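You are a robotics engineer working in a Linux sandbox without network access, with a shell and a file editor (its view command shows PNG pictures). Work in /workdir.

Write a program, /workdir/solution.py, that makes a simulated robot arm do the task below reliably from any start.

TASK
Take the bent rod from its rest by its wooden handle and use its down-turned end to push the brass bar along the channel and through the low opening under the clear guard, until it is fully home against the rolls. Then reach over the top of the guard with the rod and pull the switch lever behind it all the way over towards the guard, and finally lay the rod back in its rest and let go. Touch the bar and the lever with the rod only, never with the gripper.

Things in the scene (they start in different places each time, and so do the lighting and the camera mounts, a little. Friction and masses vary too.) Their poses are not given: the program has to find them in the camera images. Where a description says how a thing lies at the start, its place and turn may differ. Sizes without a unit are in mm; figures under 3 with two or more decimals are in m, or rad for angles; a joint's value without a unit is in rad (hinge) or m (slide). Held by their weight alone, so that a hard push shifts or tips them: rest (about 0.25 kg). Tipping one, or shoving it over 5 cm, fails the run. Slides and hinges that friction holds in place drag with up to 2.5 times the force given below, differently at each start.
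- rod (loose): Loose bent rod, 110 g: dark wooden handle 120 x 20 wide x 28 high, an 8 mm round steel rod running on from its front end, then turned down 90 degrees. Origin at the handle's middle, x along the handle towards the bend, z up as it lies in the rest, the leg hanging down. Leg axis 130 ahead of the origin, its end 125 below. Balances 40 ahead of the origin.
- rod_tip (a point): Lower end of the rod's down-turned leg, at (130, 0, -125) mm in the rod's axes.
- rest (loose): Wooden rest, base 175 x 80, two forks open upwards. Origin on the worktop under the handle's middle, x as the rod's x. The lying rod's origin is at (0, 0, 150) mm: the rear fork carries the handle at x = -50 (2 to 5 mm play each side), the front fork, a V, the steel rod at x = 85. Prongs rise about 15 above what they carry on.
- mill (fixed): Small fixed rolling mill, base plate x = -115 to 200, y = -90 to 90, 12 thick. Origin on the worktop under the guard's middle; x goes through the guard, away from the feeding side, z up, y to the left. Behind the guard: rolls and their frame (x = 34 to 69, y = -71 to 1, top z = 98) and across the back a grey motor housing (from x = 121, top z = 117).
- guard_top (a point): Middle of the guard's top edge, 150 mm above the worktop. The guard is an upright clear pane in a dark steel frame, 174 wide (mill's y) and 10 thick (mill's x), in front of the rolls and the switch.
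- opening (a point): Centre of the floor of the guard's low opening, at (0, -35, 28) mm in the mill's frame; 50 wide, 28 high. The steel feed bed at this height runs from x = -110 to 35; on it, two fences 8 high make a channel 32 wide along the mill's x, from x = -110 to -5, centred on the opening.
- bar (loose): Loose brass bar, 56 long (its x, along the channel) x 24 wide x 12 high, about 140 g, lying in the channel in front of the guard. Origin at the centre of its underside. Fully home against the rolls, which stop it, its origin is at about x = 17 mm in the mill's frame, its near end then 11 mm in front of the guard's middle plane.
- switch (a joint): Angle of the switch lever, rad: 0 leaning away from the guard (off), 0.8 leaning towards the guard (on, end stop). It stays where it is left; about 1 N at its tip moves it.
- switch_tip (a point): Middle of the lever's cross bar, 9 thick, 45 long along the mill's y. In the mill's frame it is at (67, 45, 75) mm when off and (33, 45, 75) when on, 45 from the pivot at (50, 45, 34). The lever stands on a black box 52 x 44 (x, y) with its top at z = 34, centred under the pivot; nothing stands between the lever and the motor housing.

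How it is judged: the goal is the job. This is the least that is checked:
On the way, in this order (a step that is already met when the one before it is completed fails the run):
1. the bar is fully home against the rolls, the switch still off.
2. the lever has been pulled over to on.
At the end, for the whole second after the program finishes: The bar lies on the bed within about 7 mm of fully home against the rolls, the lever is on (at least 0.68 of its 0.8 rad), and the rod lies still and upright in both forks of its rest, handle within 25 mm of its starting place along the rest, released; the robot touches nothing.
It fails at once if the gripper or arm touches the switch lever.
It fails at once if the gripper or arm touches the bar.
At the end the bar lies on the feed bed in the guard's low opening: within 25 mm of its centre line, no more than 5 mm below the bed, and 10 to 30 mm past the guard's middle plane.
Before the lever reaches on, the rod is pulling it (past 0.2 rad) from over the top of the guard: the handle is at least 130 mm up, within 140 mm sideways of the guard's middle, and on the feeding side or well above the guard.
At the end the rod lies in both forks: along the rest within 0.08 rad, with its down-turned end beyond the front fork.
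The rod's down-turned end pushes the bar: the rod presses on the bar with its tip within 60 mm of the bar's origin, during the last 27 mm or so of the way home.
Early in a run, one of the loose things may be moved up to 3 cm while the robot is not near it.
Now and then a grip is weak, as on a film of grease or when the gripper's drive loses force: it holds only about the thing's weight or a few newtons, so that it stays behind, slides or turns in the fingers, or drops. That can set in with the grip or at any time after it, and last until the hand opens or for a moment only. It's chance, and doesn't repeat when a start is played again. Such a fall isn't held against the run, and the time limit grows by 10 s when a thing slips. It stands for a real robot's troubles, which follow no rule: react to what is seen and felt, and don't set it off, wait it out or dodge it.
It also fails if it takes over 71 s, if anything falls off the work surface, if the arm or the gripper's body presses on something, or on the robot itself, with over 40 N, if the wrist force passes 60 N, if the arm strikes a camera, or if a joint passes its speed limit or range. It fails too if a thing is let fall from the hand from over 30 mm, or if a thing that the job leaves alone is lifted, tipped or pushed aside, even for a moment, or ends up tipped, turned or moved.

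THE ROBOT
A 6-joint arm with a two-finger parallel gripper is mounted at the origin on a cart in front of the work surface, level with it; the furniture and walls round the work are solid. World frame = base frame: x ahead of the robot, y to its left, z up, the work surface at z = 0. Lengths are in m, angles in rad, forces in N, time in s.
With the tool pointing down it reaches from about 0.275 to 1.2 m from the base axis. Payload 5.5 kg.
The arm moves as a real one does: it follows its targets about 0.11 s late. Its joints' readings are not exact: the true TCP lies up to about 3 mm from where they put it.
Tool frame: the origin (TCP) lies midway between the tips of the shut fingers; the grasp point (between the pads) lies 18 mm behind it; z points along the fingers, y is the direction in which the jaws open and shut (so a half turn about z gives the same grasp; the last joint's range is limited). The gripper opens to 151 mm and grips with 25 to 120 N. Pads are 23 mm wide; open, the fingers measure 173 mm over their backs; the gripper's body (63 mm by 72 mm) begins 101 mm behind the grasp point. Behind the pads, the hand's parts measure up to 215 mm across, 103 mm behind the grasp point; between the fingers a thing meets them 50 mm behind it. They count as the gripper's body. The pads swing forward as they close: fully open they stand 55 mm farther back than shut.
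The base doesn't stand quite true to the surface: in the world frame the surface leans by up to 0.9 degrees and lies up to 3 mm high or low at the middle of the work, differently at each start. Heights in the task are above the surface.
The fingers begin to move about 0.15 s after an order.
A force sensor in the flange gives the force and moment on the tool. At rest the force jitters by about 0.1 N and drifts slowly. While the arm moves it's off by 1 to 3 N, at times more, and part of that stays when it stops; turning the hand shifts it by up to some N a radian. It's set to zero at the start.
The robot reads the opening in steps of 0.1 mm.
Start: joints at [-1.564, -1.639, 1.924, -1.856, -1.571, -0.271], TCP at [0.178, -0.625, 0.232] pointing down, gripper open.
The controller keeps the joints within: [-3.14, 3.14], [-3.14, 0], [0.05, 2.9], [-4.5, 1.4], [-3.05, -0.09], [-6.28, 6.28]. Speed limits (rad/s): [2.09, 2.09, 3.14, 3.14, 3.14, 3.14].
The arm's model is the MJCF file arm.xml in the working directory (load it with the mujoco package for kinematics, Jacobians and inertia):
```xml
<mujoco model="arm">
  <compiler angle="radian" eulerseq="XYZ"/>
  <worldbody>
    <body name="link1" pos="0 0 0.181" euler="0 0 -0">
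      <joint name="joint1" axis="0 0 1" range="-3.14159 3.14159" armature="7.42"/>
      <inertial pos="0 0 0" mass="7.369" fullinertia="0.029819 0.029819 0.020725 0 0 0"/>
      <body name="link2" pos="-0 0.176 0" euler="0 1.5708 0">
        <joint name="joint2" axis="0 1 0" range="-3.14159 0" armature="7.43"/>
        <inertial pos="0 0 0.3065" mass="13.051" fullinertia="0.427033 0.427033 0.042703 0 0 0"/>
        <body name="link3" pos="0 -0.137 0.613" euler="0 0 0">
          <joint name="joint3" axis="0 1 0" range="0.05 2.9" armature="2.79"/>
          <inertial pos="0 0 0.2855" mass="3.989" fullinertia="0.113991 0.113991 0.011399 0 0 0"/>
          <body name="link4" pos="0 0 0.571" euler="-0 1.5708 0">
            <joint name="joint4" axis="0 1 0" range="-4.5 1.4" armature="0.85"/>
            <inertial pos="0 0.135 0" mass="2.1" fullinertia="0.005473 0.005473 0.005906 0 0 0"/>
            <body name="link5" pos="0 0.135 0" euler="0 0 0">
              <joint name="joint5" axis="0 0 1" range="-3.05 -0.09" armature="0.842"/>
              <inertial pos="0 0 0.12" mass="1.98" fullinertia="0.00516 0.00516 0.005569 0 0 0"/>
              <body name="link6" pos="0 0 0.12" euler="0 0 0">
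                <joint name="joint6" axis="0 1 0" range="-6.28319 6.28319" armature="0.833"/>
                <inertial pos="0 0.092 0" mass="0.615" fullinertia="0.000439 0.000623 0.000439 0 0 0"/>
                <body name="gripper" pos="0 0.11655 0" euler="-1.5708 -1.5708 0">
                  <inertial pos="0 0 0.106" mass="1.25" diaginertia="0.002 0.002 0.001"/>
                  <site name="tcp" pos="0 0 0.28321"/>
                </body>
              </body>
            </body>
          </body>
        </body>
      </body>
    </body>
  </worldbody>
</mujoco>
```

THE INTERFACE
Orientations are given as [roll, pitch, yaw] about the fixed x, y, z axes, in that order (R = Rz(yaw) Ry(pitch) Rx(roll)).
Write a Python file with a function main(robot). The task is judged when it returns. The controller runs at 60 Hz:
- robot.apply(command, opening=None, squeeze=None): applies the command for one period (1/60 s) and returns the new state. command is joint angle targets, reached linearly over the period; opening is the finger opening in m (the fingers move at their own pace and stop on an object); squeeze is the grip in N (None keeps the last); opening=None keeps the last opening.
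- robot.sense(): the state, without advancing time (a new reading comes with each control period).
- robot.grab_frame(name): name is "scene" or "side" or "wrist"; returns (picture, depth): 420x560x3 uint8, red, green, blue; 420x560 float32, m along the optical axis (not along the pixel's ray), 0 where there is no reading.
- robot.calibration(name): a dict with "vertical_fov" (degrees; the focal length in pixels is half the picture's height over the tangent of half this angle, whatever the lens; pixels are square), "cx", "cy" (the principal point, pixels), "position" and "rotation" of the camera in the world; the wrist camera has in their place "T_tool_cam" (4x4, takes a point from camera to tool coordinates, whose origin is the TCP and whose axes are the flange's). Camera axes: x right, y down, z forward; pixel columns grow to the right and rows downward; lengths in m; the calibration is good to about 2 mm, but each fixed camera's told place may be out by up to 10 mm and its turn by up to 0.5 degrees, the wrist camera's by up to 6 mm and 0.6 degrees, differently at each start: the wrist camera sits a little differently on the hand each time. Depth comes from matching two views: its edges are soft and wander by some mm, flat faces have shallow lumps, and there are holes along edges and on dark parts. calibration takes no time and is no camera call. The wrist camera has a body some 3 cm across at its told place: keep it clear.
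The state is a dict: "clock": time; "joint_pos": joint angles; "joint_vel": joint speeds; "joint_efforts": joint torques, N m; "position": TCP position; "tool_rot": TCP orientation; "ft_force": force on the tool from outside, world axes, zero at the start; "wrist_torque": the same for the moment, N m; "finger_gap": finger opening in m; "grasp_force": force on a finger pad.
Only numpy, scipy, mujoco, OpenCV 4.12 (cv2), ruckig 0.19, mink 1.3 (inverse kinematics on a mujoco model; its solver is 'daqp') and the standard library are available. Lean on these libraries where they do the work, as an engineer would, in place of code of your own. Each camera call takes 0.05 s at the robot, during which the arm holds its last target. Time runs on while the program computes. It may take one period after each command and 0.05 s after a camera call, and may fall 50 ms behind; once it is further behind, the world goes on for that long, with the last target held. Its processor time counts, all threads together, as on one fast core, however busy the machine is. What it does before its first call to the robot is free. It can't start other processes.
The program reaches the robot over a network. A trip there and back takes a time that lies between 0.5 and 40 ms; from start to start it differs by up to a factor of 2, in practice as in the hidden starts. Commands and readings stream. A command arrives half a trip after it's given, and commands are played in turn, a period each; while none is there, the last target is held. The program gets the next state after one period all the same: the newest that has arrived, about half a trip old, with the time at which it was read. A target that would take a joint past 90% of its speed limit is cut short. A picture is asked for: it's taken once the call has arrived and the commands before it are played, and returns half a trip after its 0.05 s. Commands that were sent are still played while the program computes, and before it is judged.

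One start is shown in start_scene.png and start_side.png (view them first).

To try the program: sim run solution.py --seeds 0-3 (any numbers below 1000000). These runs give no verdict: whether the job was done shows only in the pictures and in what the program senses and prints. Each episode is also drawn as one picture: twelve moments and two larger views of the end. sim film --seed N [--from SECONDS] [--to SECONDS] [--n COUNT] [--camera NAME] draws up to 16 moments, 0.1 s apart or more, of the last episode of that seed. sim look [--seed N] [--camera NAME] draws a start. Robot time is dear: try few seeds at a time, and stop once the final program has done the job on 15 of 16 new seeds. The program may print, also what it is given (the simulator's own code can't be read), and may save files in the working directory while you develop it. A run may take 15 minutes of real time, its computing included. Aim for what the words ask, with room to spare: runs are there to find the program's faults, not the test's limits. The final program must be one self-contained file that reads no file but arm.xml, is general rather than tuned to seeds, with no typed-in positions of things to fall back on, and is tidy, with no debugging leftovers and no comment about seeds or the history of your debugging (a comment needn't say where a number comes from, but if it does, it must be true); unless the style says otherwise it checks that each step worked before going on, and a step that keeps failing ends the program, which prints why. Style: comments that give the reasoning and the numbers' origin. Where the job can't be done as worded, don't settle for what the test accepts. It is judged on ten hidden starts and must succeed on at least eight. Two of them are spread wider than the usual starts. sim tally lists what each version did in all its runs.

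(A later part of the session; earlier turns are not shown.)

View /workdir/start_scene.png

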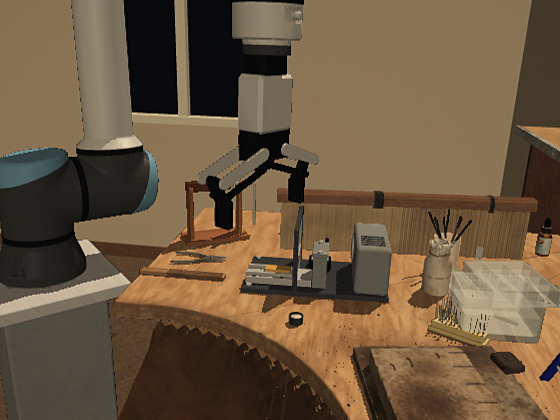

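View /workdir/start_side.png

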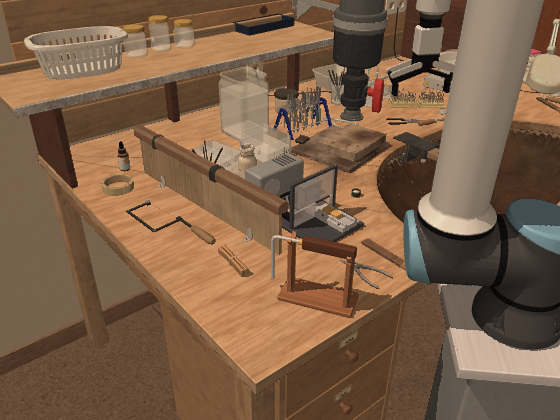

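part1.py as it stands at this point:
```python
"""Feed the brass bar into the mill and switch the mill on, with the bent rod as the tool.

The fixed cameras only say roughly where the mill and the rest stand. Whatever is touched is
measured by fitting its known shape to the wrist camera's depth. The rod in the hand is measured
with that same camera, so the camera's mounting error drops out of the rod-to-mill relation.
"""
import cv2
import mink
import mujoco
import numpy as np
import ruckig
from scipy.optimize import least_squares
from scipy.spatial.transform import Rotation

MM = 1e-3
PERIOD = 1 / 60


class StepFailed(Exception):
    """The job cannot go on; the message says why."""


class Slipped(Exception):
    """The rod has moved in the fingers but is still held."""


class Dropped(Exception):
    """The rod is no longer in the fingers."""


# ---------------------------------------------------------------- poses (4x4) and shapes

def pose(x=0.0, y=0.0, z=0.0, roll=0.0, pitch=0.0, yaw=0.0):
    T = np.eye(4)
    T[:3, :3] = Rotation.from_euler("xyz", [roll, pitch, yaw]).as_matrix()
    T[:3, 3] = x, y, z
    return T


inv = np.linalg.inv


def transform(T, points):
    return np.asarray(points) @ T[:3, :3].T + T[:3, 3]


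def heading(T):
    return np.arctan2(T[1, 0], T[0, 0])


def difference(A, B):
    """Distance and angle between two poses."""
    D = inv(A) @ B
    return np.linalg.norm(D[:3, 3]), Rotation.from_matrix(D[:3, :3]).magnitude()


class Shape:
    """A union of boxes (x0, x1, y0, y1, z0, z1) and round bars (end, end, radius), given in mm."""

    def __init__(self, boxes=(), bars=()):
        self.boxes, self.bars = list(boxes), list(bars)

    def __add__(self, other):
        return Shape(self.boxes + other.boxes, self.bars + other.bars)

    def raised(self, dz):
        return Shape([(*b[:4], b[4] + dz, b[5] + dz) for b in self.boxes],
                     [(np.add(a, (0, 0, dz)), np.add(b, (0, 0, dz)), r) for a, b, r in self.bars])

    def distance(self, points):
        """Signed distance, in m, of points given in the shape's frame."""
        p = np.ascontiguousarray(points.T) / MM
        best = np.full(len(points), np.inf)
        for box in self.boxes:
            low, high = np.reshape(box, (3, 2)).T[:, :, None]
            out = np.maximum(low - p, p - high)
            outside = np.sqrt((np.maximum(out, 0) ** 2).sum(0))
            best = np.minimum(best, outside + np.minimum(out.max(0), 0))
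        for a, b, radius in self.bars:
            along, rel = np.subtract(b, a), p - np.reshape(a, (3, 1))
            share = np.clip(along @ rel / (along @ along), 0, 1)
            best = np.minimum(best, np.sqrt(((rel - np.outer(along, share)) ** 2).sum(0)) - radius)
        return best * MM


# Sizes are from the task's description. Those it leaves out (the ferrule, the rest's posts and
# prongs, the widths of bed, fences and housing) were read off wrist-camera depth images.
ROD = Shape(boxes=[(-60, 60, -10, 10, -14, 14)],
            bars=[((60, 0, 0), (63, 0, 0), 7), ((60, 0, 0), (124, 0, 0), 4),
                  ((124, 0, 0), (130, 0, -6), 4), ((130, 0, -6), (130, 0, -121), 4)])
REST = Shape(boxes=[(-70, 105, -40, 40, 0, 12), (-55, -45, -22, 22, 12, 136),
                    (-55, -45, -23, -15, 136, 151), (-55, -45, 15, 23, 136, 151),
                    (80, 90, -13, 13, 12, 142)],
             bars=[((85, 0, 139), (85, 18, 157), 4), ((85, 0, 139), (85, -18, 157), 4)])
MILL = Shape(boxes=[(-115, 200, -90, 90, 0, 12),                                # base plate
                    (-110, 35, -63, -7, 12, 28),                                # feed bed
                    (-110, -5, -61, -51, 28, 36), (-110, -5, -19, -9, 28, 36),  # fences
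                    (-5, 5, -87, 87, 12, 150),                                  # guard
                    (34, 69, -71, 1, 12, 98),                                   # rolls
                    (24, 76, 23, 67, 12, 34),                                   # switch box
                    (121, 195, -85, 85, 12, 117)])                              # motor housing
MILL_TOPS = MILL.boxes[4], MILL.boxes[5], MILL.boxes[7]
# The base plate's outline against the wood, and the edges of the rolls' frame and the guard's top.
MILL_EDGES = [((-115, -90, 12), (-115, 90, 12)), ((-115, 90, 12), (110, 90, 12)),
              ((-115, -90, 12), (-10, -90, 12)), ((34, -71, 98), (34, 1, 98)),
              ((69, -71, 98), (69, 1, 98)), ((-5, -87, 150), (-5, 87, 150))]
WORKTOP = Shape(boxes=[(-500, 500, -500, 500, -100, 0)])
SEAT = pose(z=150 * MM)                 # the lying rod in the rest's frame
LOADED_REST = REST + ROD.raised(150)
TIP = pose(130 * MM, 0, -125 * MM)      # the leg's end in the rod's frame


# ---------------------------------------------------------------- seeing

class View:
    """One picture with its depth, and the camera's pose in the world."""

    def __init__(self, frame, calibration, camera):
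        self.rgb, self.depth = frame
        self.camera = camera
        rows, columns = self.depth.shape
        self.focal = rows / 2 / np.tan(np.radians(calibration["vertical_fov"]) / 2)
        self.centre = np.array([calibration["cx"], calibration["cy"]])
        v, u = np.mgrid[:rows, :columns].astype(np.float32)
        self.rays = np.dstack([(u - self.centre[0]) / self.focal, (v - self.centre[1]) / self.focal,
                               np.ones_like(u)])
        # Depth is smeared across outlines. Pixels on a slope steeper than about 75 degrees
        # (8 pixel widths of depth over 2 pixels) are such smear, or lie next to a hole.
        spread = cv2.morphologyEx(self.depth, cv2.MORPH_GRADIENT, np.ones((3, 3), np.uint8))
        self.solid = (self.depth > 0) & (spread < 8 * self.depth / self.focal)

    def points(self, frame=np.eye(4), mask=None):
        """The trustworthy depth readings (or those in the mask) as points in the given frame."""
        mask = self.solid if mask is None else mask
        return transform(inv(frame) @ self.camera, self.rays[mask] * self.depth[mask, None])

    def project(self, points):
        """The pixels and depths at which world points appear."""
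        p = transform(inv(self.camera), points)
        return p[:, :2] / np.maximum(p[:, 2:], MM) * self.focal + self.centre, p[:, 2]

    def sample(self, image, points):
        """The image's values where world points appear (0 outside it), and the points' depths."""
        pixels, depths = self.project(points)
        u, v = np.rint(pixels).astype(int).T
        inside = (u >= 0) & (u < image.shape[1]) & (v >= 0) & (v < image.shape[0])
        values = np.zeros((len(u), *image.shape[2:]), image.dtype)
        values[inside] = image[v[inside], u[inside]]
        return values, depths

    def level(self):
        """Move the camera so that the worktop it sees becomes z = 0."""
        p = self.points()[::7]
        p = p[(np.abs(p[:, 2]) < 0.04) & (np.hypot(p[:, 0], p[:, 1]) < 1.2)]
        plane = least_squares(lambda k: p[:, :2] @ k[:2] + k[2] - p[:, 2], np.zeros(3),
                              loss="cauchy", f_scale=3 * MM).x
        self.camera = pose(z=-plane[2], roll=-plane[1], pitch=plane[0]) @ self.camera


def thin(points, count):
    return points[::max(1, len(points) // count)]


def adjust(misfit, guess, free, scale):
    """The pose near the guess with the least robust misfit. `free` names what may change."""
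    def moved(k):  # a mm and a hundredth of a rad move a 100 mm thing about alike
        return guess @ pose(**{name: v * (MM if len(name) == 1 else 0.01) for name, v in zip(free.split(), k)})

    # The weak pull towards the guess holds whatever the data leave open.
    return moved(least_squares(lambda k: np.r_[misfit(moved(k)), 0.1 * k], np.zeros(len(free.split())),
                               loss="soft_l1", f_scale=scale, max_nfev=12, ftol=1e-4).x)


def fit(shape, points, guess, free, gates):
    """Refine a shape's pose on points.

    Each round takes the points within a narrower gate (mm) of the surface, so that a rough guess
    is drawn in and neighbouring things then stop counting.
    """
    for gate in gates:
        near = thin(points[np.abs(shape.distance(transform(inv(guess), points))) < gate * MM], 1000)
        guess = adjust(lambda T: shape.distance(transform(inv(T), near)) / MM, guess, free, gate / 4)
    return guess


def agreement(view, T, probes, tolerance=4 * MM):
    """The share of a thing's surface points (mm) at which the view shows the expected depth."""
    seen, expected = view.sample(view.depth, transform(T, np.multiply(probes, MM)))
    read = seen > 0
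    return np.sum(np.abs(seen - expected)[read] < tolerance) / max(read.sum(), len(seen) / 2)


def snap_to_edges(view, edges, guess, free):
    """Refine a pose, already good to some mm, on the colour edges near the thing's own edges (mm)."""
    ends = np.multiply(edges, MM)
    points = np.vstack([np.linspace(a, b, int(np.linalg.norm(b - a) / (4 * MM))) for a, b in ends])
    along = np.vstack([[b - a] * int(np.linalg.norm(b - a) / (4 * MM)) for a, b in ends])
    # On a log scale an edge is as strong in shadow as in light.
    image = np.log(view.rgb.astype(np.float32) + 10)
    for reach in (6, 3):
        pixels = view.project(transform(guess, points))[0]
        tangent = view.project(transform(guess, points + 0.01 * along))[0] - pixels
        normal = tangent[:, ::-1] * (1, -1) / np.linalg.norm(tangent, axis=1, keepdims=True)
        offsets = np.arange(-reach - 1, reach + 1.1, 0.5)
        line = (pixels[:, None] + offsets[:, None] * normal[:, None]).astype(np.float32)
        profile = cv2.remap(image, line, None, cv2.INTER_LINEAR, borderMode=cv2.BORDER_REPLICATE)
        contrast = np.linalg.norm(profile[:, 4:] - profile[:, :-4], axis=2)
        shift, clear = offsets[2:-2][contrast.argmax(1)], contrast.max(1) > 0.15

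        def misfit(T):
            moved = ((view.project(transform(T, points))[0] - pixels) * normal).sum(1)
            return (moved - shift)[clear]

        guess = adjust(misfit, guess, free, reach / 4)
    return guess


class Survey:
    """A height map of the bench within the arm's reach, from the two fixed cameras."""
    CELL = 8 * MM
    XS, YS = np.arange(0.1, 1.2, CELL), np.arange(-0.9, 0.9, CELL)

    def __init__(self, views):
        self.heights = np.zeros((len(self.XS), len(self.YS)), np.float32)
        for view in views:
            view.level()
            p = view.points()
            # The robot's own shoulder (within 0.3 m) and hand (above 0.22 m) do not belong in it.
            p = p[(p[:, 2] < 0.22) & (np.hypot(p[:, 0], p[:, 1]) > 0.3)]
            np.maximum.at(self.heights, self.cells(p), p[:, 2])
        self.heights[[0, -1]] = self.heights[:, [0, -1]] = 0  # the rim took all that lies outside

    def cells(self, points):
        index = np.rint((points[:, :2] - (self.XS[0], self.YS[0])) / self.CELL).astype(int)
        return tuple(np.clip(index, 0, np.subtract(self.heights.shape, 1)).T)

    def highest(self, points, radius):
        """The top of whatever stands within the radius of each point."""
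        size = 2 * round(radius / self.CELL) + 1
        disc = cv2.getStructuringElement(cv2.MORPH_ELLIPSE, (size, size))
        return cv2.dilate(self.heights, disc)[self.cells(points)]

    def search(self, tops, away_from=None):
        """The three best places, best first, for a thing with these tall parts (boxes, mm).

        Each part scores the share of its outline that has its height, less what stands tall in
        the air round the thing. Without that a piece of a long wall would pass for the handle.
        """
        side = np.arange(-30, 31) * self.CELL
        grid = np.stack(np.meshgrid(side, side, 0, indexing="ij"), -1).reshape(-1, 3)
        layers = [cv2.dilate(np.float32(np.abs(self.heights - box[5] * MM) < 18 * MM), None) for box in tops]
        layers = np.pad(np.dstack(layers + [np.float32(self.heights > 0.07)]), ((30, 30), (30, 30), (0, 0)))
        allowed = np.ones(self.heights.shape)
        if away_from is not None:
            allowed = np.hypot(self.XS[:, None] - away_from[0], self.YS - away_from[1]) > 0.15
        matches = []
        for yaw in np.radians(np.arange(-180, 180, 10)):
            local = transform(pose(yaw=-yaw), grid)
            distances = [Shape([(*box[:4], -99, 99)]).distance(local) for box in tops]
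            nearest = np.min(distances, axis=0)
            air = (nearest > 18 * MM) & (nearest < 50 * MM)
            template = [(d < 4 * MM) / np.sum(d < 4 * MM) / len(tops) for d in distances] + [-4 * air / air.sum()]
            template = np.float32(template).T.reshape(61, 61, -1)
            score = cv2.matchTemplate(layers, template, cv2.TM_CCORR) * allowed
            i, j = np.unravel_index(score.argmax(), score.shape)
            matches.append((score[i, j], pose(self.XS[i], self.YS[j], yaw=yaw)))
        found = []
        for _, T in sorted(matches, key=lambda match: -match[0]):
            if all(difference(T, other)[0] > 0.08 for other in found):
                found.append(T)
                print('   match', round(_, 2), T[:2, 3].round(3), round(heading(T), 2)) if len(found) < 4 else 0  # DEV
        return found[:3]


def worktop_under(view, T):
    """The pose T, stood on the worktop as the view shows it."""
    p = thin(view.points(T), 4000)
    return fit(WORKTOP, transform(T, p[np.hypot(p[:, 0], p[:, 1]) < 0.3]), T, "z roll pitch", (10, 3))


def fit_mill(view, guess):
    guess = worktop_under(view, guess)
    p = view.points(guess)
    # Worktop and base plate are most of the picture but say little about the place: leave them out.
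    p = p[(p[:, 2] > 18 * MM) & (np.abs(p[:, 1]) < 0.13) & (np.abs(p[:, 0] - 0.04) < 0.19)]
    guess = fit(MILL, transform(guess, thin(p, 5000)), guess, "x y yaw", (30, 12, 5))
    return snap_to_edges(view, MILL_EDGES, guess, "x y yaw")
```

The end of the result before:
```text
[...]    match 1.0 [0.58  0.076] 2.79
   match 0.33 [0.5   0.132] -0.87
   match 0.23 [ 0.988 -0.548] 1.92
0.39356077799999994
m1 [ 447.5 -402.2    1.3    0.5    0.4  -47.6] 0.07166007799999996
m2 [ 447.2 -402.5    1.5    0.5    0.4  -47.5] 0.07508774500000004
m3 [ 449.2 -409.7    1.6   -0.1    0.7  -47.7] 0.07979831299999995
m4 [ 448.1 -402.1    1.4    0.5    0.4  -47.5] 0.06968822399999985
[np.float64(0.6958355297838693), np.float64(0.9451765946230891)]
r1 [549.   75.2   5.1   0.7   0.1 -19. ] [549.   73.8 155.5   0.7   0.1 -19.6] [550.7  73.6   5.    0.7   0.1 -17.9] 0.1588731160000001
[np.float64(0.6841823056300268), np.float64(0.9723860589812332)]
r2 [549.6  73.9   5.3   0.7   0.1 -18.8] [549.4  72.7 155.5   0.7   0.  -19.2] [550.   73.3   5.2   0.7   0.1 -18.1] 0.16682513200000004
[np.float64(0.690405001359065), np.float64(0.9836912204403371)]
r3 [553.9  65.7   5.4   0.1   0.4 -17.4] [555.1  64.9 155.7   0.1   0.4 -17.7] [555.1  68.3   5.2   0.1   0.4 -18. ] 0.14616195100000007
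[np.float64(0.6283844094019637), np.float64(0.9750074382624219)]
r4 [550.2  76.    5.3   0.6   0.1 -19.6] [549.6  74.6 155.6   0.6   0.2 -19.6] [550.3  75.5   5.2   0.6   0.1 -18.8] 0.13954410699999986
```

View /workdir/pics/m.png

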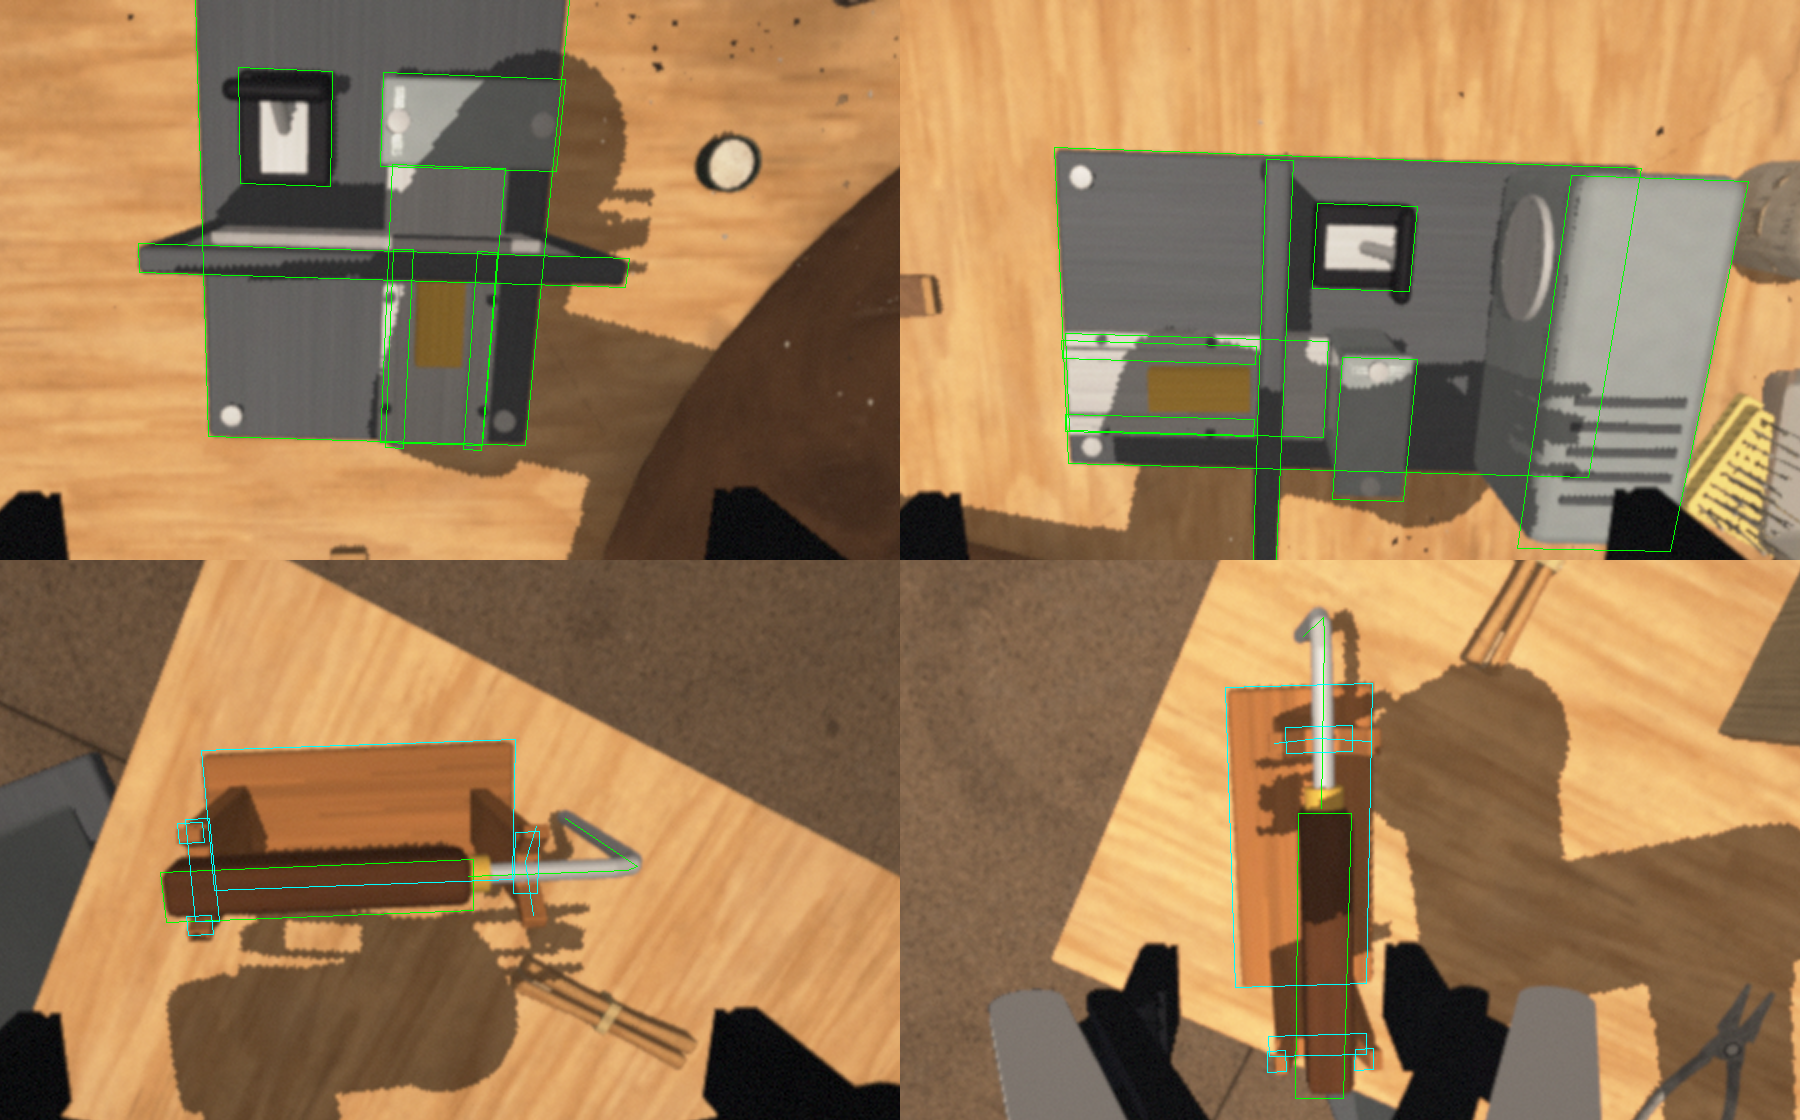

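```bash
cd /workdir; python - <<'E'
s=open('part1.py').read()
s=s.replace('''            low, high = np.reshape(box, (3, 2)).T[:, :, None]
            out = np.maximum(low - p, p - high)
''','''            low, high = np.reshape(box[:6], (3, 2)).T[:, :, None]
            rounding = sum(box[6:])
            out = np.maximum(low - p, p - high) + rounding
''').replace("outside + np.minimum(out.max(0), 0))","outside + np.minimum(out.max(0), 0) - rounding)")
s=s.replace('"""A union of boxes (x0, x1, y0, y1, z0, z1) and round bars (end, end, radius), given in mm."""','"""A union of boxes (x0, x1, y0, y1, z0, z1[, edge radius]) and bars (end, end, radius), in mm."""')
s=s.replace("b[5] + dz) for b","b[5] + dz, *b[6:]) for b").replace("(-60, 60, -10, 10, -14, 14)]","(-60, 60, -10, 10, -14, 14, 4)]")
s=s.replace('''REST = Shape(''','''# The rod's outline as seen from above, and a row of points along its top.
ROD_EDGES = [((-40, y, 10), (55, y, 10)) for y in (-10, 10)] + [((93, y, 0), (126, y, 0)) for y in (-4, 4)]
ROD_TOP = [(x, 0, 14) for x in range(-30, 56, 5)] + [(x, 0, 4) for x in range(72, 126, 3)]
REST = Shape(''',1)
s=s.replace('''WORKTOP = ''','''MILL_PROBES = [(x, y, z) for x, ys, z in ((0, range(-70, 71, 10), 150), (51, range(-60, -9, 5), 98),
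                                          (-90, range(10, 81, 10), 12)) for y in ys]
REST_TOPS = [(-60, 90, -10, 10, 136, 160)]  # the handle and the front fork
WORKTOP = ''',1)
s+='''

def fit_rest(view, guess, rod=None):
    """The rest's pose and the share of the tall points there that it explains.

    `rod` is where the rod is if it is elsewhere; otherwise it is taken to lie in the forks.
    """
    guess = worktop_under(view, guess)
    p = view.points(guess)
    p = transform(guess, p[(p[:, 2] > 0.03) & (p[:, 2] < 0.175) & (np.abs(p[:, 0] - 0.03) < 0.16)
                           & (np.abs(p[:, 1]) < 0.07)])
    if rod is not None:
        p = p[ROD.distance(transform(inv(rod), p)) > 8 * MM]
    shape = LOADED_REST if rod is None else REST
    rest = fit(shape, p, guess, "x y yaw", (45, 15, 6, 3))
    return rest, np.sum(np.abs(shape.distance(transform(inv(rest), p))) < 3 * MM) / max(len(p), 300)


def fit_lying_rod(view, rest):
    """The rod's own pose in the rest, where it has some play."""
    p = view.points(rest)
    p = transform(rest, p[(p[:, 2] > 0.11) & (p[:, 2] < 0.185) & (np.abs(p[:, 1]) < 0.03)])
    p = p[REST.distance(transform(inv(rest), p)) > 2.5 * MM]
    rod = fit(ROD, p, rest @ SEAT, "x y z pitch yaw", (12, 5, 3))
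    return snap_to_edges(view, ROD_EDGES, rod, "y yaw")


def bar_near_end(view, mill):
    """The mill's x at which brass begins along the channel, or None.

    Brass has less than half as much blue as red, in light or shade; the steel round it is grey.
    """
    xs = np.arange(-108, -4.9, 0.5) * MM
    grid = np.stack(np.meshgrid(xs, CHANNEL_Y + np.arange(-7, 8) * MM, 40 * MM, indexing="ij"), -1)
    colour = view.sample(view.rgb, transform(mill, grid.reshape(-1, 3)))[0].astype(float)
    brass = (colour[:, 2] < 0.6 * colour[:, 0]).reshape(len(xs), -1).mean(1) > 0.5
    runs = np.flatnonzero(np.convolve(brass, np.ones(6), "valid") == 6)
    return xs[runs[0]] if len(runs) else None


def lever_angle(view, mill, rod):
    """The switch's angle from where its cross bar is, or None."""
    p = view.points(mill, view.depth > 0)
    # The cross bar's top runs 49.5 mm from the pivot (45 and half its thickness).
    ahead, up = p[:, 0] - 50 * MM, p[:, 2] - 34 * MM
    on_arc = (np.abs(np.hypot(ahead, up) - 47 * MM) < 5 * MM) & (up > 35 * MM) & (np.abs(p[:, 1] - 45 * MM) < 20 * MM)
    p = p[on_arc]
    p = p[ROD.distance(transform(inv(rod) @ mill, p)) > 8 * MM]
    if len(p) < 20:
        return None
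    return 0.4 - np.arcsin(np.clip((np.median(p[:, 0]) - 50 * MM) / (45 * MM), -1, 1))
'''
s=s.replace("TIP = pose(","CHANNEL_Y = -35 * MM\nTIP = pose(",1)
open('part1.py','w').write(s)
E
cat > part2.py <<'E'


# ---------------------------------------------------------------- moving

DOWN = pose(roll=np.pi)  # the tool pointing down, its x (the camera's side) along the frame's x


class Arm:
    """Straight tool moves, the gripper, the wrist camera and the sense of touch."""

    def __init__(self, robot):
        self.configuration = mink.Configuration(mujoco.MjModel.from_xml_path("arm.xml"))
        self.task = mink.FrameTask("tcp", "site", position_cost=1.0, orientation_cost=1.0)
        self.robot = robot
        self.state = robot.sense()
        self.command = self.state["joint_pos"].copy()
        self.wrenches = deque(maxlen=12)
        self.holding = False
        self.lens = robot.calibration("wrist")
        self.mount = self.lens["T_tool_cam"].copy()

    def forward(self, joints):
        self.configuration.update(joints)
        return self.configuration.get_transform_frame_to_world("tcp", "site").as_matrix()

    def inverse(self, T, joints, rounds=2):
        self.configuration.update(joints)
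        self.task.set_target(mink.SE3.from_matrix(T))
        for _ in range(rounds):
            velocity = mink.solve_ik(self.configuration, [self.task], 1.0, "daqp", damping=1e-6)
            self.configuration.integrate_inplace(velocity, 1.0)
        return self.configuration.q

    @property
    def tool(self):
        return self.forward(self.state["joint_pos"])

    def tick(self, **gripper):
        self.state = self.robot.apply(self.command, **gripper)
        self.wrenches.append(np.r_[self.state["ft_force"], self.state["wrist_torque"]])
        if self.holding and self.state["finger_gap"] < 5 * MM:  # thinner than any part of the rod
            self.holding = False
            raise Dropped

    def wait(self, seconds):
        for _ in range(round(seconds / PERIOD)):
            self.tick()

    def settle(self):
        """Wait until the arm has caught up with its target: 0.4 mrad is about 0.3 mm at the tool."""
        for _ in range(40):
            self.tick()
            if np.abs(self.state["joint_pos"] - self.command).max() < 4e-4:
                break

    def wrench(self, samples):
        return np.mean(list(self.wrenches)[-samples:], axis=0)

    def move(self, *targets, speed=0.5, accel=1.5, until=None):
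        """Take the tool through the poses. Returns True if it was stopped by `until`.

        `until` is given the change in force and moment since the move began. Each leg starts
        while the one before is braking, which rounds the corners.
        """
        start = here = self.forward(self.command)
        legs, begin, end = [], 0.0, 0.0
        for target in targets:
            shift = target[:3, 3] - here[:3, 3]
            turn = Rotation.from_matrix(target[:3, :3] @ here[:3, :3].T).as_rotvec()
            length = max(np.linalg.norm(shift), 0.3 * np.linalg.norm(turn), 1e-5)  # 1 rad counts as 0.3 m
            profile = timing([0.0], [length], [speed], [accel])
            legs.append((begin, profile, shift / length, turn / length))
            end = max(end, begin + profile.duration)
            begin, here = end - min(0.25, 0.35 * profile.duration), target
        zero = self.wrench(8) if until else None
        for t in np.arange(PERIOD, end + PERIOD, PERIOD):
            T = start.copy()
            for begin, profile, shift, turn in legs:
                done = profile.at_time(np.clip(t - begin, 0, profile.duration))[0][0]
                T[:3, 3] += done * shift
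                T[:3, :3] = Rotation.from_rotvec(done * turn).as_matrix() @ T[:3, :3]
            self.command = self.inverse(T, self.command)
            self.tick()
            if until and until(self.wrench(3) - zero):
                # The target runs 0.11 s ahead of the arm: take that lead back.
                self.command = self.state["joint_pos"].copy()
                return True
        return False

    def set_fingers(self, opening, squeeze=None):
        """Order an opening and wait until the fingers have stopped."""
        gaps = deque(maxlen=6)
        for count in range(90):
            self.tick(opening=opening, squeeze=squeeze)
            gaps.append(self.state["finger_gap"])
            if count > 20 and np.ptp(gaps) < 0.3 * MM:  # they only start after 0.15 s
                break
        return gaps[-1]

    def look(self):
        self.settle()
        tool = self.tool
        return View(self.robot.grab_frame("wrist"), self.lens, tool @ self.mount)

    def look_from(self, name):
        lens = self.robot.calibration(name)
        return View(self.robot.grab_frame(name), lens, pose(*lens["position"], *lens["rotation"]))

    def calibrate_on_pads(self, view):
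        """Correct the wrist camera's told place (up to 6 mm out) on the open fingers in the view.

        The pads' inner faces lie evenly about the tool's y = 0, and they are 23 mm wide in x.
        """
        p = view.points(self.tool, view.depth > 0)
        half = self.state["finger_gap"] / 2
        p = p[(np.abs(p[:, 2] + 25 * MM) < 12 * MM) & (np.abs(np.abs(p[:, 1]) - half) < 15 * MM)]
        left, right = p[p[:, 1] < 0], p[p[:, 1] > 0]
        if min(len(left), len(right)) < 50:
            raise StepFailed("the wrist camera does not show the finger pads")
        error = (np.percentile(p[:, 0], 90) - 11.5 * MM,
                 (np.percentile(left[:, 1], 85) + np.percentile(right[:, 1], 15)) / 2)
        print('   pads', np.round(np.array(error) * 1e3, 1))  # DEV
        correction = pose(-error[0], -error[1])
        self.mount = correction @ self.mount
        view.camera = self.tool @ self.mount


def timing(start, goal, speed, accel):
    """A jerk-limited rest-to-rest trajectory."""
    request = ruckig.InputParameter(len(start))
    request.current_position, request.target_position = start, goal
    request.max_velocity, request.max_acceleration = speed, accel
    request.max_jerk = np.multiply(accel, 10)
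    trajectory = ruckig.Trajectory(len(start))
    ruckig.Ruckig(len(start)).calculate(request, trajectory)
    return trajectory


def lifted(T, height):
    return pose(z=height) @ T


def at_height(T, z):
    return lifted(T, z - T[2, 3])


# ---------------------------------------------------------------- the job

# The tool in the rod's frame. The pads sit at the balance point (x = 40), so the rod's weight
# does not turn it, and cover the handle's whole height. The camera then looks down on the steel.
GRASP = pose(38 * MM, 0, -20 * MM) @ DOWN
OPENING = 50 * MM  # 15 mm to spare on each side of the handle
SQUEEZE = 100.0    # forces at the tip have 125 mm of leverage against the pads' friction
ABOVE_FORKS = 30 * MM  # twice the prongs' height


class Job:
    def __init__(self, robot):
        self.arm = Arm(robot)
        self.survey = self.mill = self.rest = None
        self.grip = None  # the rod in the tool's frame, as last seen
        self.bar_home = self.switch_on = False

    def say(self, text):
        print(f"{self.arm.state['clock']:5.1f} s  {text}")

    # ---- finding things

    def find_things(self):
        arm = self.arm
        arm.tick(opening=OPENING)
        self.survey = Survey([arm.look_from("scene"), arm.look_from("side")])
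        for guess in self.survey.search(MILL_TOPS):
            # From here the camera has the whole feed bed, the guard and the rolls in view.
            self.fly(guess @ pose(-20 * MM, 0, 0.25) @ DOWN)
            view = arm.look()
            arm.calibrate_on_pads(view)
            self.mill = fit_mill(view, guess)
            if agreement(view, self.mill, MILL_PROBES) > 0.7:
                break
        else:
            raise StepFailed("the mill was not found")
        for guess in self.survey.search(REST_TOPS, away_from=self.mill[:2, 3]):
            # The height map cannot tell the rod's ends apart. Start with the way round that
            # turns the hand least; the close view decides.
            ways = [guess, guess @ pose(30 * MM, yaw=np.pi)]
            ways.sort(key=lambda T: difference(T @ DOWN, arm.tool)[1])
            self.fly(ways[0] @ pose(35 * MM, 0, 0.28) @ DOWN)
            view = arm.look()
            self.rest, share = fit_rest(view, ways[0])
            if share < 0.85:
                self.rest, share = max((self.rest, share), fit_rest(view, ways[1]), key=lambda found: found[1])
            if share > 0.7:
                break
        else:
            raise StepFailed("the rod in its rest was not found")
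        self.say("found the mill and the rest")

    def fly(self, target):
        """Move the empty hand; the map holds nothing above 0.22 m."""
        here = self.arm.forward(self.arm.command)
        self.arm.move(*([at_height(here, 0.25)] if here[2, 3] < 0.22 else []), target)

    # ---- holding the rod

    @property
    def rod(self):
        return self.arm.tool @ self.grip

    def move_rod(self, *targets, **how):
        return self.arm.move(*(T @ inv(self.grip) for T in targets), **how)

    def measure_grip(self):
        """Look at the rod in the fingers. Returns the view and whether the rod has moved in them."""
        view = self.arm.look()
        tool = self.arm.tool
        p = view.points(tool)
        p = transform(tool, p[(np.abs(p[:, 1]) < 8 * MM) & (np.abs(p[:, 2]) < 0.13)])
        guess = tool @ self.grip
        if agreement(view, guess, ROD_TOP) < 0.8:
            guess = self.search_grip(view, tool)
        rod = fit(ROD, p, guess, "x z pitch", (6, 3))
        if agreement(view, rod, ROD_TOP) < 0.5:
            raise Dropped
        before, self.grip = self.grip, inv(tool) @ rod
        shift, turn = difference(before @ GRASP, self.grip @ GRASP)
        print('   grip', show(inv(self.grip)), round(agreement(view, rod, ROD_TOP), 2), self.arm.state['finger_gap'], round(self.arm.state['grasp_force']))  # DEV
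        return view, shift > 4 * MM or turn > 0.04

    def search_grip(self, view, tool):
        """Between flat pads the rod can only slide and pitch: try all of that on a grid."""
        best = (-1, None)
        top = np.multiply(ROD_TOP, MM)
        slides = np.stack(np.meshgrid(np.arange(-48, 33, 6), 0, np.arange(-36, 37, 4)), -1).reshape(-1, 1, 3) * MM
        for pitch in np.radians(np.arange(-60, 61, 4)):
            turned = tool @ pose(z=-18 * MM, pitch=pitch) @ pose(z=18 * MM) @ inv(GRASP)
            seen, expected = view.sample(view.depth, transform(turned, (top + slides).reshape(-1, 3)))
            score = np.clip(1 - np.abs(seen - expected) / (6 * MM), 0, 1).reshape(len(slides), -1).sum(1)
            best = max(best, (score.max(), turned @ pose(*slides[score.argmax(), 0])), key=lambda found: found[0])
        return best[1]

    def check_grip(self):
        view, moved = self.measure_grip()
        if moved:
            raise Slipped
        return view

    def take_rod(self):
        """Grip the rod in its rest and lift it clear of the forks."""
        arm = self.arm
        for _ in range(3):  # the rest may have been moved since it was last seen
            over = self.rest @ SEAT @ GRASP
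            self.fly(lifted(over, 0.10))
            view = arm.look()
            self.rest, share = fit_rest(view, self.rest)
            rod = fit_lying_rod(view, self.rest)
            if agreement(view, rod, ROD_TOP) > 0.6 and difference(rod @ GRASP, over)[0] < 15 * MM:
                break
        else:
            raise Dropped
        print('   rest', show(self.rest), share, 'rod', show(inv(self.rest) @ rod))  # DEV
        if arm.move(lifted(rod @ GRASP, 0.06), rod @ GRASP, speed=0.2, accel=1.0, until=lambda w: w[2] > 8):
            raise StepFailed("the fingers met something on the way down to the handle")
        gap = arm.set_fingers(0.0, SQUEEZE)
        self.taken = arm.tool  # DEV
        self.grip, arm.holding = inv(GRASP), True
        arm.move(lifted(rod @ GRASP, ABOVE_FORKS), speed=0.15, accel=0.8)
        self.check_grip()
        self.move_rod(self.beside_rest(), speed=0.3, accel=1.0)
        self.say("took the rod")

    def beside_rest(self):
        """A place for the rod next to the rest, at the height it has when lifted from the forks."""
        places = [self.rest @ pose(y=side * 0.10, z=ABOVE_FORKS) @ SEAT for side in (-1, 1)]
        return min(places, key=lambda T: np.linalg.norm(T[:3, 3] - self.mill[:3, 3]) + 5 * max(
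            0.03, self.survey.highest((T @ TIP)[None, :3, 3], 30 * MM)[0]))

    def carry(self, goal):
        """Take the upright rod to the goal, by the bend in the way that lets it stay lowest.

        Low is quick, and a rod that slips out then has not far to fall.
        """
        start = self.arm.forward(self.arm.command) @ self.grip
        turn = heading(inv(start) @ goal)
        span = goal[:3, 3] - start[:3, 3]
        across = np.array([-span[1], span[0], 0]) / max(np.hypot(*span[:2]), MM)

        def safe_height(A, B):
            tips = np.linspace((A @ TIP)[:3, 3], (B @ TIP)[:3, 3], 30)
            handles = np.linspace(A[:3, 3], B[:3, 3], 30)
            # 25 mm over the map's height; the tip hangs 125 mm and the fingers 20 mm below the origin.
            return 25 * MM + max(self.survey.highest(tips, 32 * MM).max() + 125 * MM,
                                 self.survey.highest(handles, 80 * MM).max() + 20 * MM)

        ways = []
        for bend in (0, -0.04, 0.04, -0.08, 0.08, -0.12, 0.12):
            via = pose(*(start[:3, 3] + span / 2 + bend * across), yaw=heading(start) + turn / 2)
            if np.hypot(*(via @ GRASP)[:2, 3]) > 0.36:  # well within the arm's reach
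                first, second = safe_height(start, via), safe_height(via, goal)
                ways.append((first + second + 0.5 * abs(bend), first, second, via))
        if not ways:
            raise StepFailed("there is no way for the rod within the arm's reach")
        _, first, second, via = min(ways, key=lambda way: way[0])
        print('   carry', round(first, 3), round(second, 3), show(via))  # DEV
        path = [at_height(start, first)] if start[2, 3] < first - 5 * MM else []
        path.append(at_height(via, max(first, second, min(start[2, 3], goal[2, 3]))))
        if goal[2, 3] < second - 5 * MM:
            path.append(at_height(goal, second))
        self.move_rod(*path, goal, speed=0.4, accel=1.0)

    def lay_rod_down(self):
        """From just above the forks: lower the rod into them, let go, and rise."""
        arm = self.arm
        seat = self.rest @ SEAT
        self.move_rod(lifted(seat, 20 * MM), speed=0.2, accel=1.0)
        arm.settle()
        # 2 N is twice the rod's weight, well above the sensor's error at this speed.
        self.move_rod(lifted(seat, -2 * MM), speed=0.025, accel=0.3, until=lambda w: w[2] > 2.5)
        arm.settle()
        print('   laid', show(inv(seat) @ self.rod), 'vs taken', show(inv(self.taken) @ arm.tool))  # DEV
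        arm.holding = False
        arm.set_fingers(OPENING)
        arm.move(lifted(arm.tool, 0.10), speed=0.3)

    def return_rod(self):
        self.carry(self.beside_rest())
        view, _ = self.measure_grip()
        rest, share = fit_rest(view, self.rest, self.rod)
        print('   rest again', show(inv(self.rest) @ rest), share)  # DEV
        self.move_rod(lifted(self.rest @ SEAT, ABOVE_FORKS), speed=0.3, accel=1.0)
        self.measure_grip()
        self.lay_rod_down()

    def rod_is_seated(self):
        view = self.arm.look()
        self.rest, share = fit_rest(view, self.rest)
        rod = fit_lying_rod(view, self.rest)
        print('   seated', show(inv(self.rest @ SEAT) @ rod), share, agreement(view, rod, ROD_TOP))  # DEV
        shift, turn = difference(self.rest @ SEAT, rod)
        return shift < 12 * MM and turn < 0.06 and agreement(view, rod, ROD_TOP) > 0.6

    # ---- working at the mill

    def tip_at(self, x, y, z):
        """The upright rod, along the mill's x, with its tip at this place in the mill's frame."""
        return self.mill @ pose(x, y, z) @ inv(TIP)

    @property
    def tip(self):
        return (inv(self.mill) @ self.rod @ TIP)[:3, 3]

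    def resistance(self, wrench):
        """The force on the tip along the mill's x, read from the moment, which is far quieter than
        the force reading: the tip hangs 388 mm below the flange."""
        return -wrench[3:] @ self.mill[:3, 1] / 0.388

    def stroke(self, goal, stop, y, z):
        """Slide the tip along the mill's x to `stop`, where the pushed thing should meet its end.

        The rod is looked at every 25 mm, so that a slip is caught before it grows.
        """
        way = np.sign(stop - goal)
        near = stop - way * 4 * MM
        for x in np.linspace(goal, near, 1 + int(np.ceil(abs(near - goal) / (25 * MM))))[1:]:
            blocked = self.move_rod(self.tip_at(x, y, z), speed=0.05, accel=0.4,
                                    until=lambda w: -way * self.resistance(w) > 6)
            self.check_grip()
            if blocked:
                return
        self.move_rod(self.tip_at(stop + way * 4 * MM, y, z), speed=0.008, accel=0.2,
                      until=lambda w: -way * self.resistance(w) > 3)
        self.arm.settle()
        print('   stroke end', self.tip * 1e3)  # DEV

    def push_bar(self):
        # Beside the channel, so that the rod does not hide the bar from the camera.
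        lookout = self.tip_at(-45 * MM, CHANNEL_Y + 35 * MM, 70 * MM)
        self.carry(lookout)
        for attempt in range(4):
            end = bar_near_end(self.check_grip(), self.mill)
            print('   bar', end)  # DEV
            if end is None:
                raise StepFailed("the bar is not to be seen in the channel")
            if end > -14 * MM:  # home is at -11
                self.bar_home = True
                self.say("the bar is home")
                return
            if attempt == 3:
                break
            # The leg (radius 4) goes down 8 mm behind the bar, to 4 mm above the bed.
            behind, low = end - 12 * MM, 32 * MM
            self.move_rod(self.tip_at(behind, CHANNEL_Y, 52 * MM), speed=0.25, accel=1.0)
            self.arm.settle()
            if not self.move_rod(self.tip_at(behind, CHANNEL_Y, low), speed=0.05, accel=0.4, until=lambda w: w[2] > 4):
                self.stroke(behind, -15 * MM, CHANNEL_Y, low)
            back = self.tip[0] - 8 * MM
            self.move_rod(self.tip_at(back, CHANNEL_Y, low + MM), self.tip_at(back - 5 * MM, CHANNEL_Y, 60 * MM), lookout,
                          speed=0.25, accel=1.0)
        raise StepFailed("the bar does not go home")

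    def pull_lever(self):
        # The leg takes the cross bar 11 mm off its middle, clear of the stem, with the tip 17 mm
        # below it. The handle then clears the guard by 19 mm and the finger tips by 13 mm.
        y, low, high = 56 * MM, 58 * MM, 175 * MM
        behind = 92 * MM  # between the cross bar (to x = 72) and the housing (from 121)
        here = self.tip
        if here[0] > -0.06:
            self.move_rod(self.tip_at(-45 * MM, y, high), self.tip_at(behind, y, high), speed=0.35, accel=1.2)
        for _ in range(3):
            self.check_grip()
            if not self.move_rod(self.tip_at(behind, y, low), speed=0.15, accel=0.8, until=lambda w: w[2] > 6):
                self.arm.settle()
                # At the end stop the cross bar is at x = 33; add its radius and the leg's.
                self.stroke(behind, 41.5 * MM, y, low)
            free = self.tip[0] + 12 * MM
            self.move_rod(self.tip_at(free, y, low), self.tip_at(free, y + 25 * MM, 100 * MM), speed=0.2, accel=1.0)
            view, moved = self.measure_grip()
            angle = lever_angle(view, self.mill, self.rod)
            print('   lever', angle)  # DEV
            if angle is not None and angle > 0.72:
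                self.switch_on = True
                self.say("the switch is on")
                self.move_rod(self.tip_at(free, y + 25 * MM, high), self.tip_at(-45 * MM, y, high), speed=0.35, accel=1.2)
                return
            self.move_rod(self.tip_at(behind, y, 110 * MM), speed=0.2, accel=1.0)
        raise StepFailed("the lever does not go over")

    def run(self):
        self.find_things()
        self.take_rod()
        self.push_bar()
        self.pull_lever()
        self.return_rod()
        self.say(f"done {self.rod_is_seated()}")


def main(robot):
    try:
        Job(robot).run()
    except StepFailed as reason:
        print("Stopped:", reason)
E
sed -i 's/^import cv2$/from collections import deque\n\nimport cv2/' part1.py
cat > devtail.py <<'E'

_main=main
class Rec:
    def __init__(s,r): s.r=r;s.log=[];s.frames=[];s.last=None
    def apply(s,q,**k):
        st=s.r.apply(q,**k);s.log.append(dict(st,cmd=np.array(q)));s.last=st;return st
    def sense(s): return s.r.sense()
    def calibration(s,n): return s.r.calibration(n)
    def grab_frame(s,n):
        f=s.r.grab_frame(n);j=JOB[0]
        s.frames.append(dict(name=n,fr=f,cal=s.r.calibration(n),st=s.last,T=j.arm.tool,mount=j.arm.mount.copy(),mill=j.mill,rest=j.rest,grip=j.grip));return f
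JOB=[]
_ji=Job.__init__
def _init(s,r): JOB.append(s);_ji(s,r)
Job.__init__=_init
def main(robot):
    r=Rec(robot)
    try: _main(r)
    except BaseException:
        import traceback;print(traceback.format_exc()[-700:])
    key='%.4f'%robot.calibration('scene')['cx']
    print('log',key)
    pickle.dump((r.frames,r.log),open(f'data/run_{key}.pkl','wb'))
E
cat > build.sh <<'E'
cat part1.py part2.py dev.py devtail.py > devsol.py
cat part1.py part2.py | grep -v '# DEV$' > solution.py
E
sh build.sh; sim run devsol.py --seeds 0
```

```text
seed 0: ran (31.81 s, 0.88 s of it while the program computed)
  peaks (forces smoothed over 0.04 s; joint_speed as a share of its limit): {'wrist_N': 20.75, 'joint_speed': 0.46}
  printed:
       match 0.85 [ 0.436 -0.412] -0.7
       match 0.31 [0.556 0.076] 1.22
       match 0.3 [ 0.684 -0.612] 2.44
       pads [-3.9  2.5]
       match 1.0 [0.548 0.084] -0.35
       match 0.42 [ 0.692 -0.868] 0.7
       match 0.31 [0.492 0.148] -1.05
      3.6 s  found the mill and the rest
       rest [553.8  74.3   5.4   0.7   0.1 -17.3] 0.9991448118586089 rod [  0.3  -0.7 150.3   0.    0.1   0. ]
       grip [ 38.6  -0.  -19.5 180.   -0.2   0. ] 0.94 0.016592 101
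      7.6 s  took the rod
       carry 0.172 0.284 [332.5 -77.9 191.    0.    0.  -32.3]
       grip [ 38.7  -0.  -19.6 180.   -0.2   0. ] 0.97 0.016592 101
       bar -0.064
       grip [ 38.7  -0.  -19.5 180.   -0.3   0. ] 0.94 0.016592 101
       grip [ 38.8   0.  -19.5 180.   -0.2   0. ] 0.97 0.016592 101
       grip [ 38.7   0.  -19.5 180.   -0.3   0. ] 0.94 0.016592 101
       stroke end [-13.53  -34.924  31.622]
       grip [ 38.2   0.  -19.5 180.   -0.1   0. ] 0.94 0.016592 101
       bar -0.0105
     16.1 s  the bar is home
       grip [ 38.7   0.  -19.5 180.   -0.3   0. ] 0.97 0.016592 101
       grip [ 38.3   0.  -19.5 180.   -0.    0. ] 0.97 0.016592 101
       grip [ 38.6   0.  -19.5 180.   -0.1   0. ] 0.97 0.016592 101
       stroke end [38.596 55.97  58.225]
       grip [ 38.5   0.  -19.5 180.   -0.1   0. ] 0.94 0.016592 101
       lever 0.8224056788287861
     22.9 s  the switch is on
       carry 0.279 0.172 [350.3 -63.5 243.8   0.    0.  -32.3]
       grip [ 38.5   0.  -19.5 180.   -0.2   0. ] 0.94 0.016592 101
       rest again [ 0.3 -0.5  0.5 -0.   0.1 -0.3] 0.9943096735549566
       grip [ 38.8   0.  -19.5 180.   -0.2   0. ] 0.94 0.016592 101
       laid [ 0.2  0.   0.5  0.  -0.   0. ] vs taken [ 0.1 -0.6 -0.2 -0.   0.2  0. ]
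       seated [ 0.9 -1.5  0.3  0.   0.1  1.4] 0.9994138335287222 1.0
     30.2 s  done True
    log 274.6253
seed 0 drawn, picture: /workdir/pics/film_3_0.png
1 run
```

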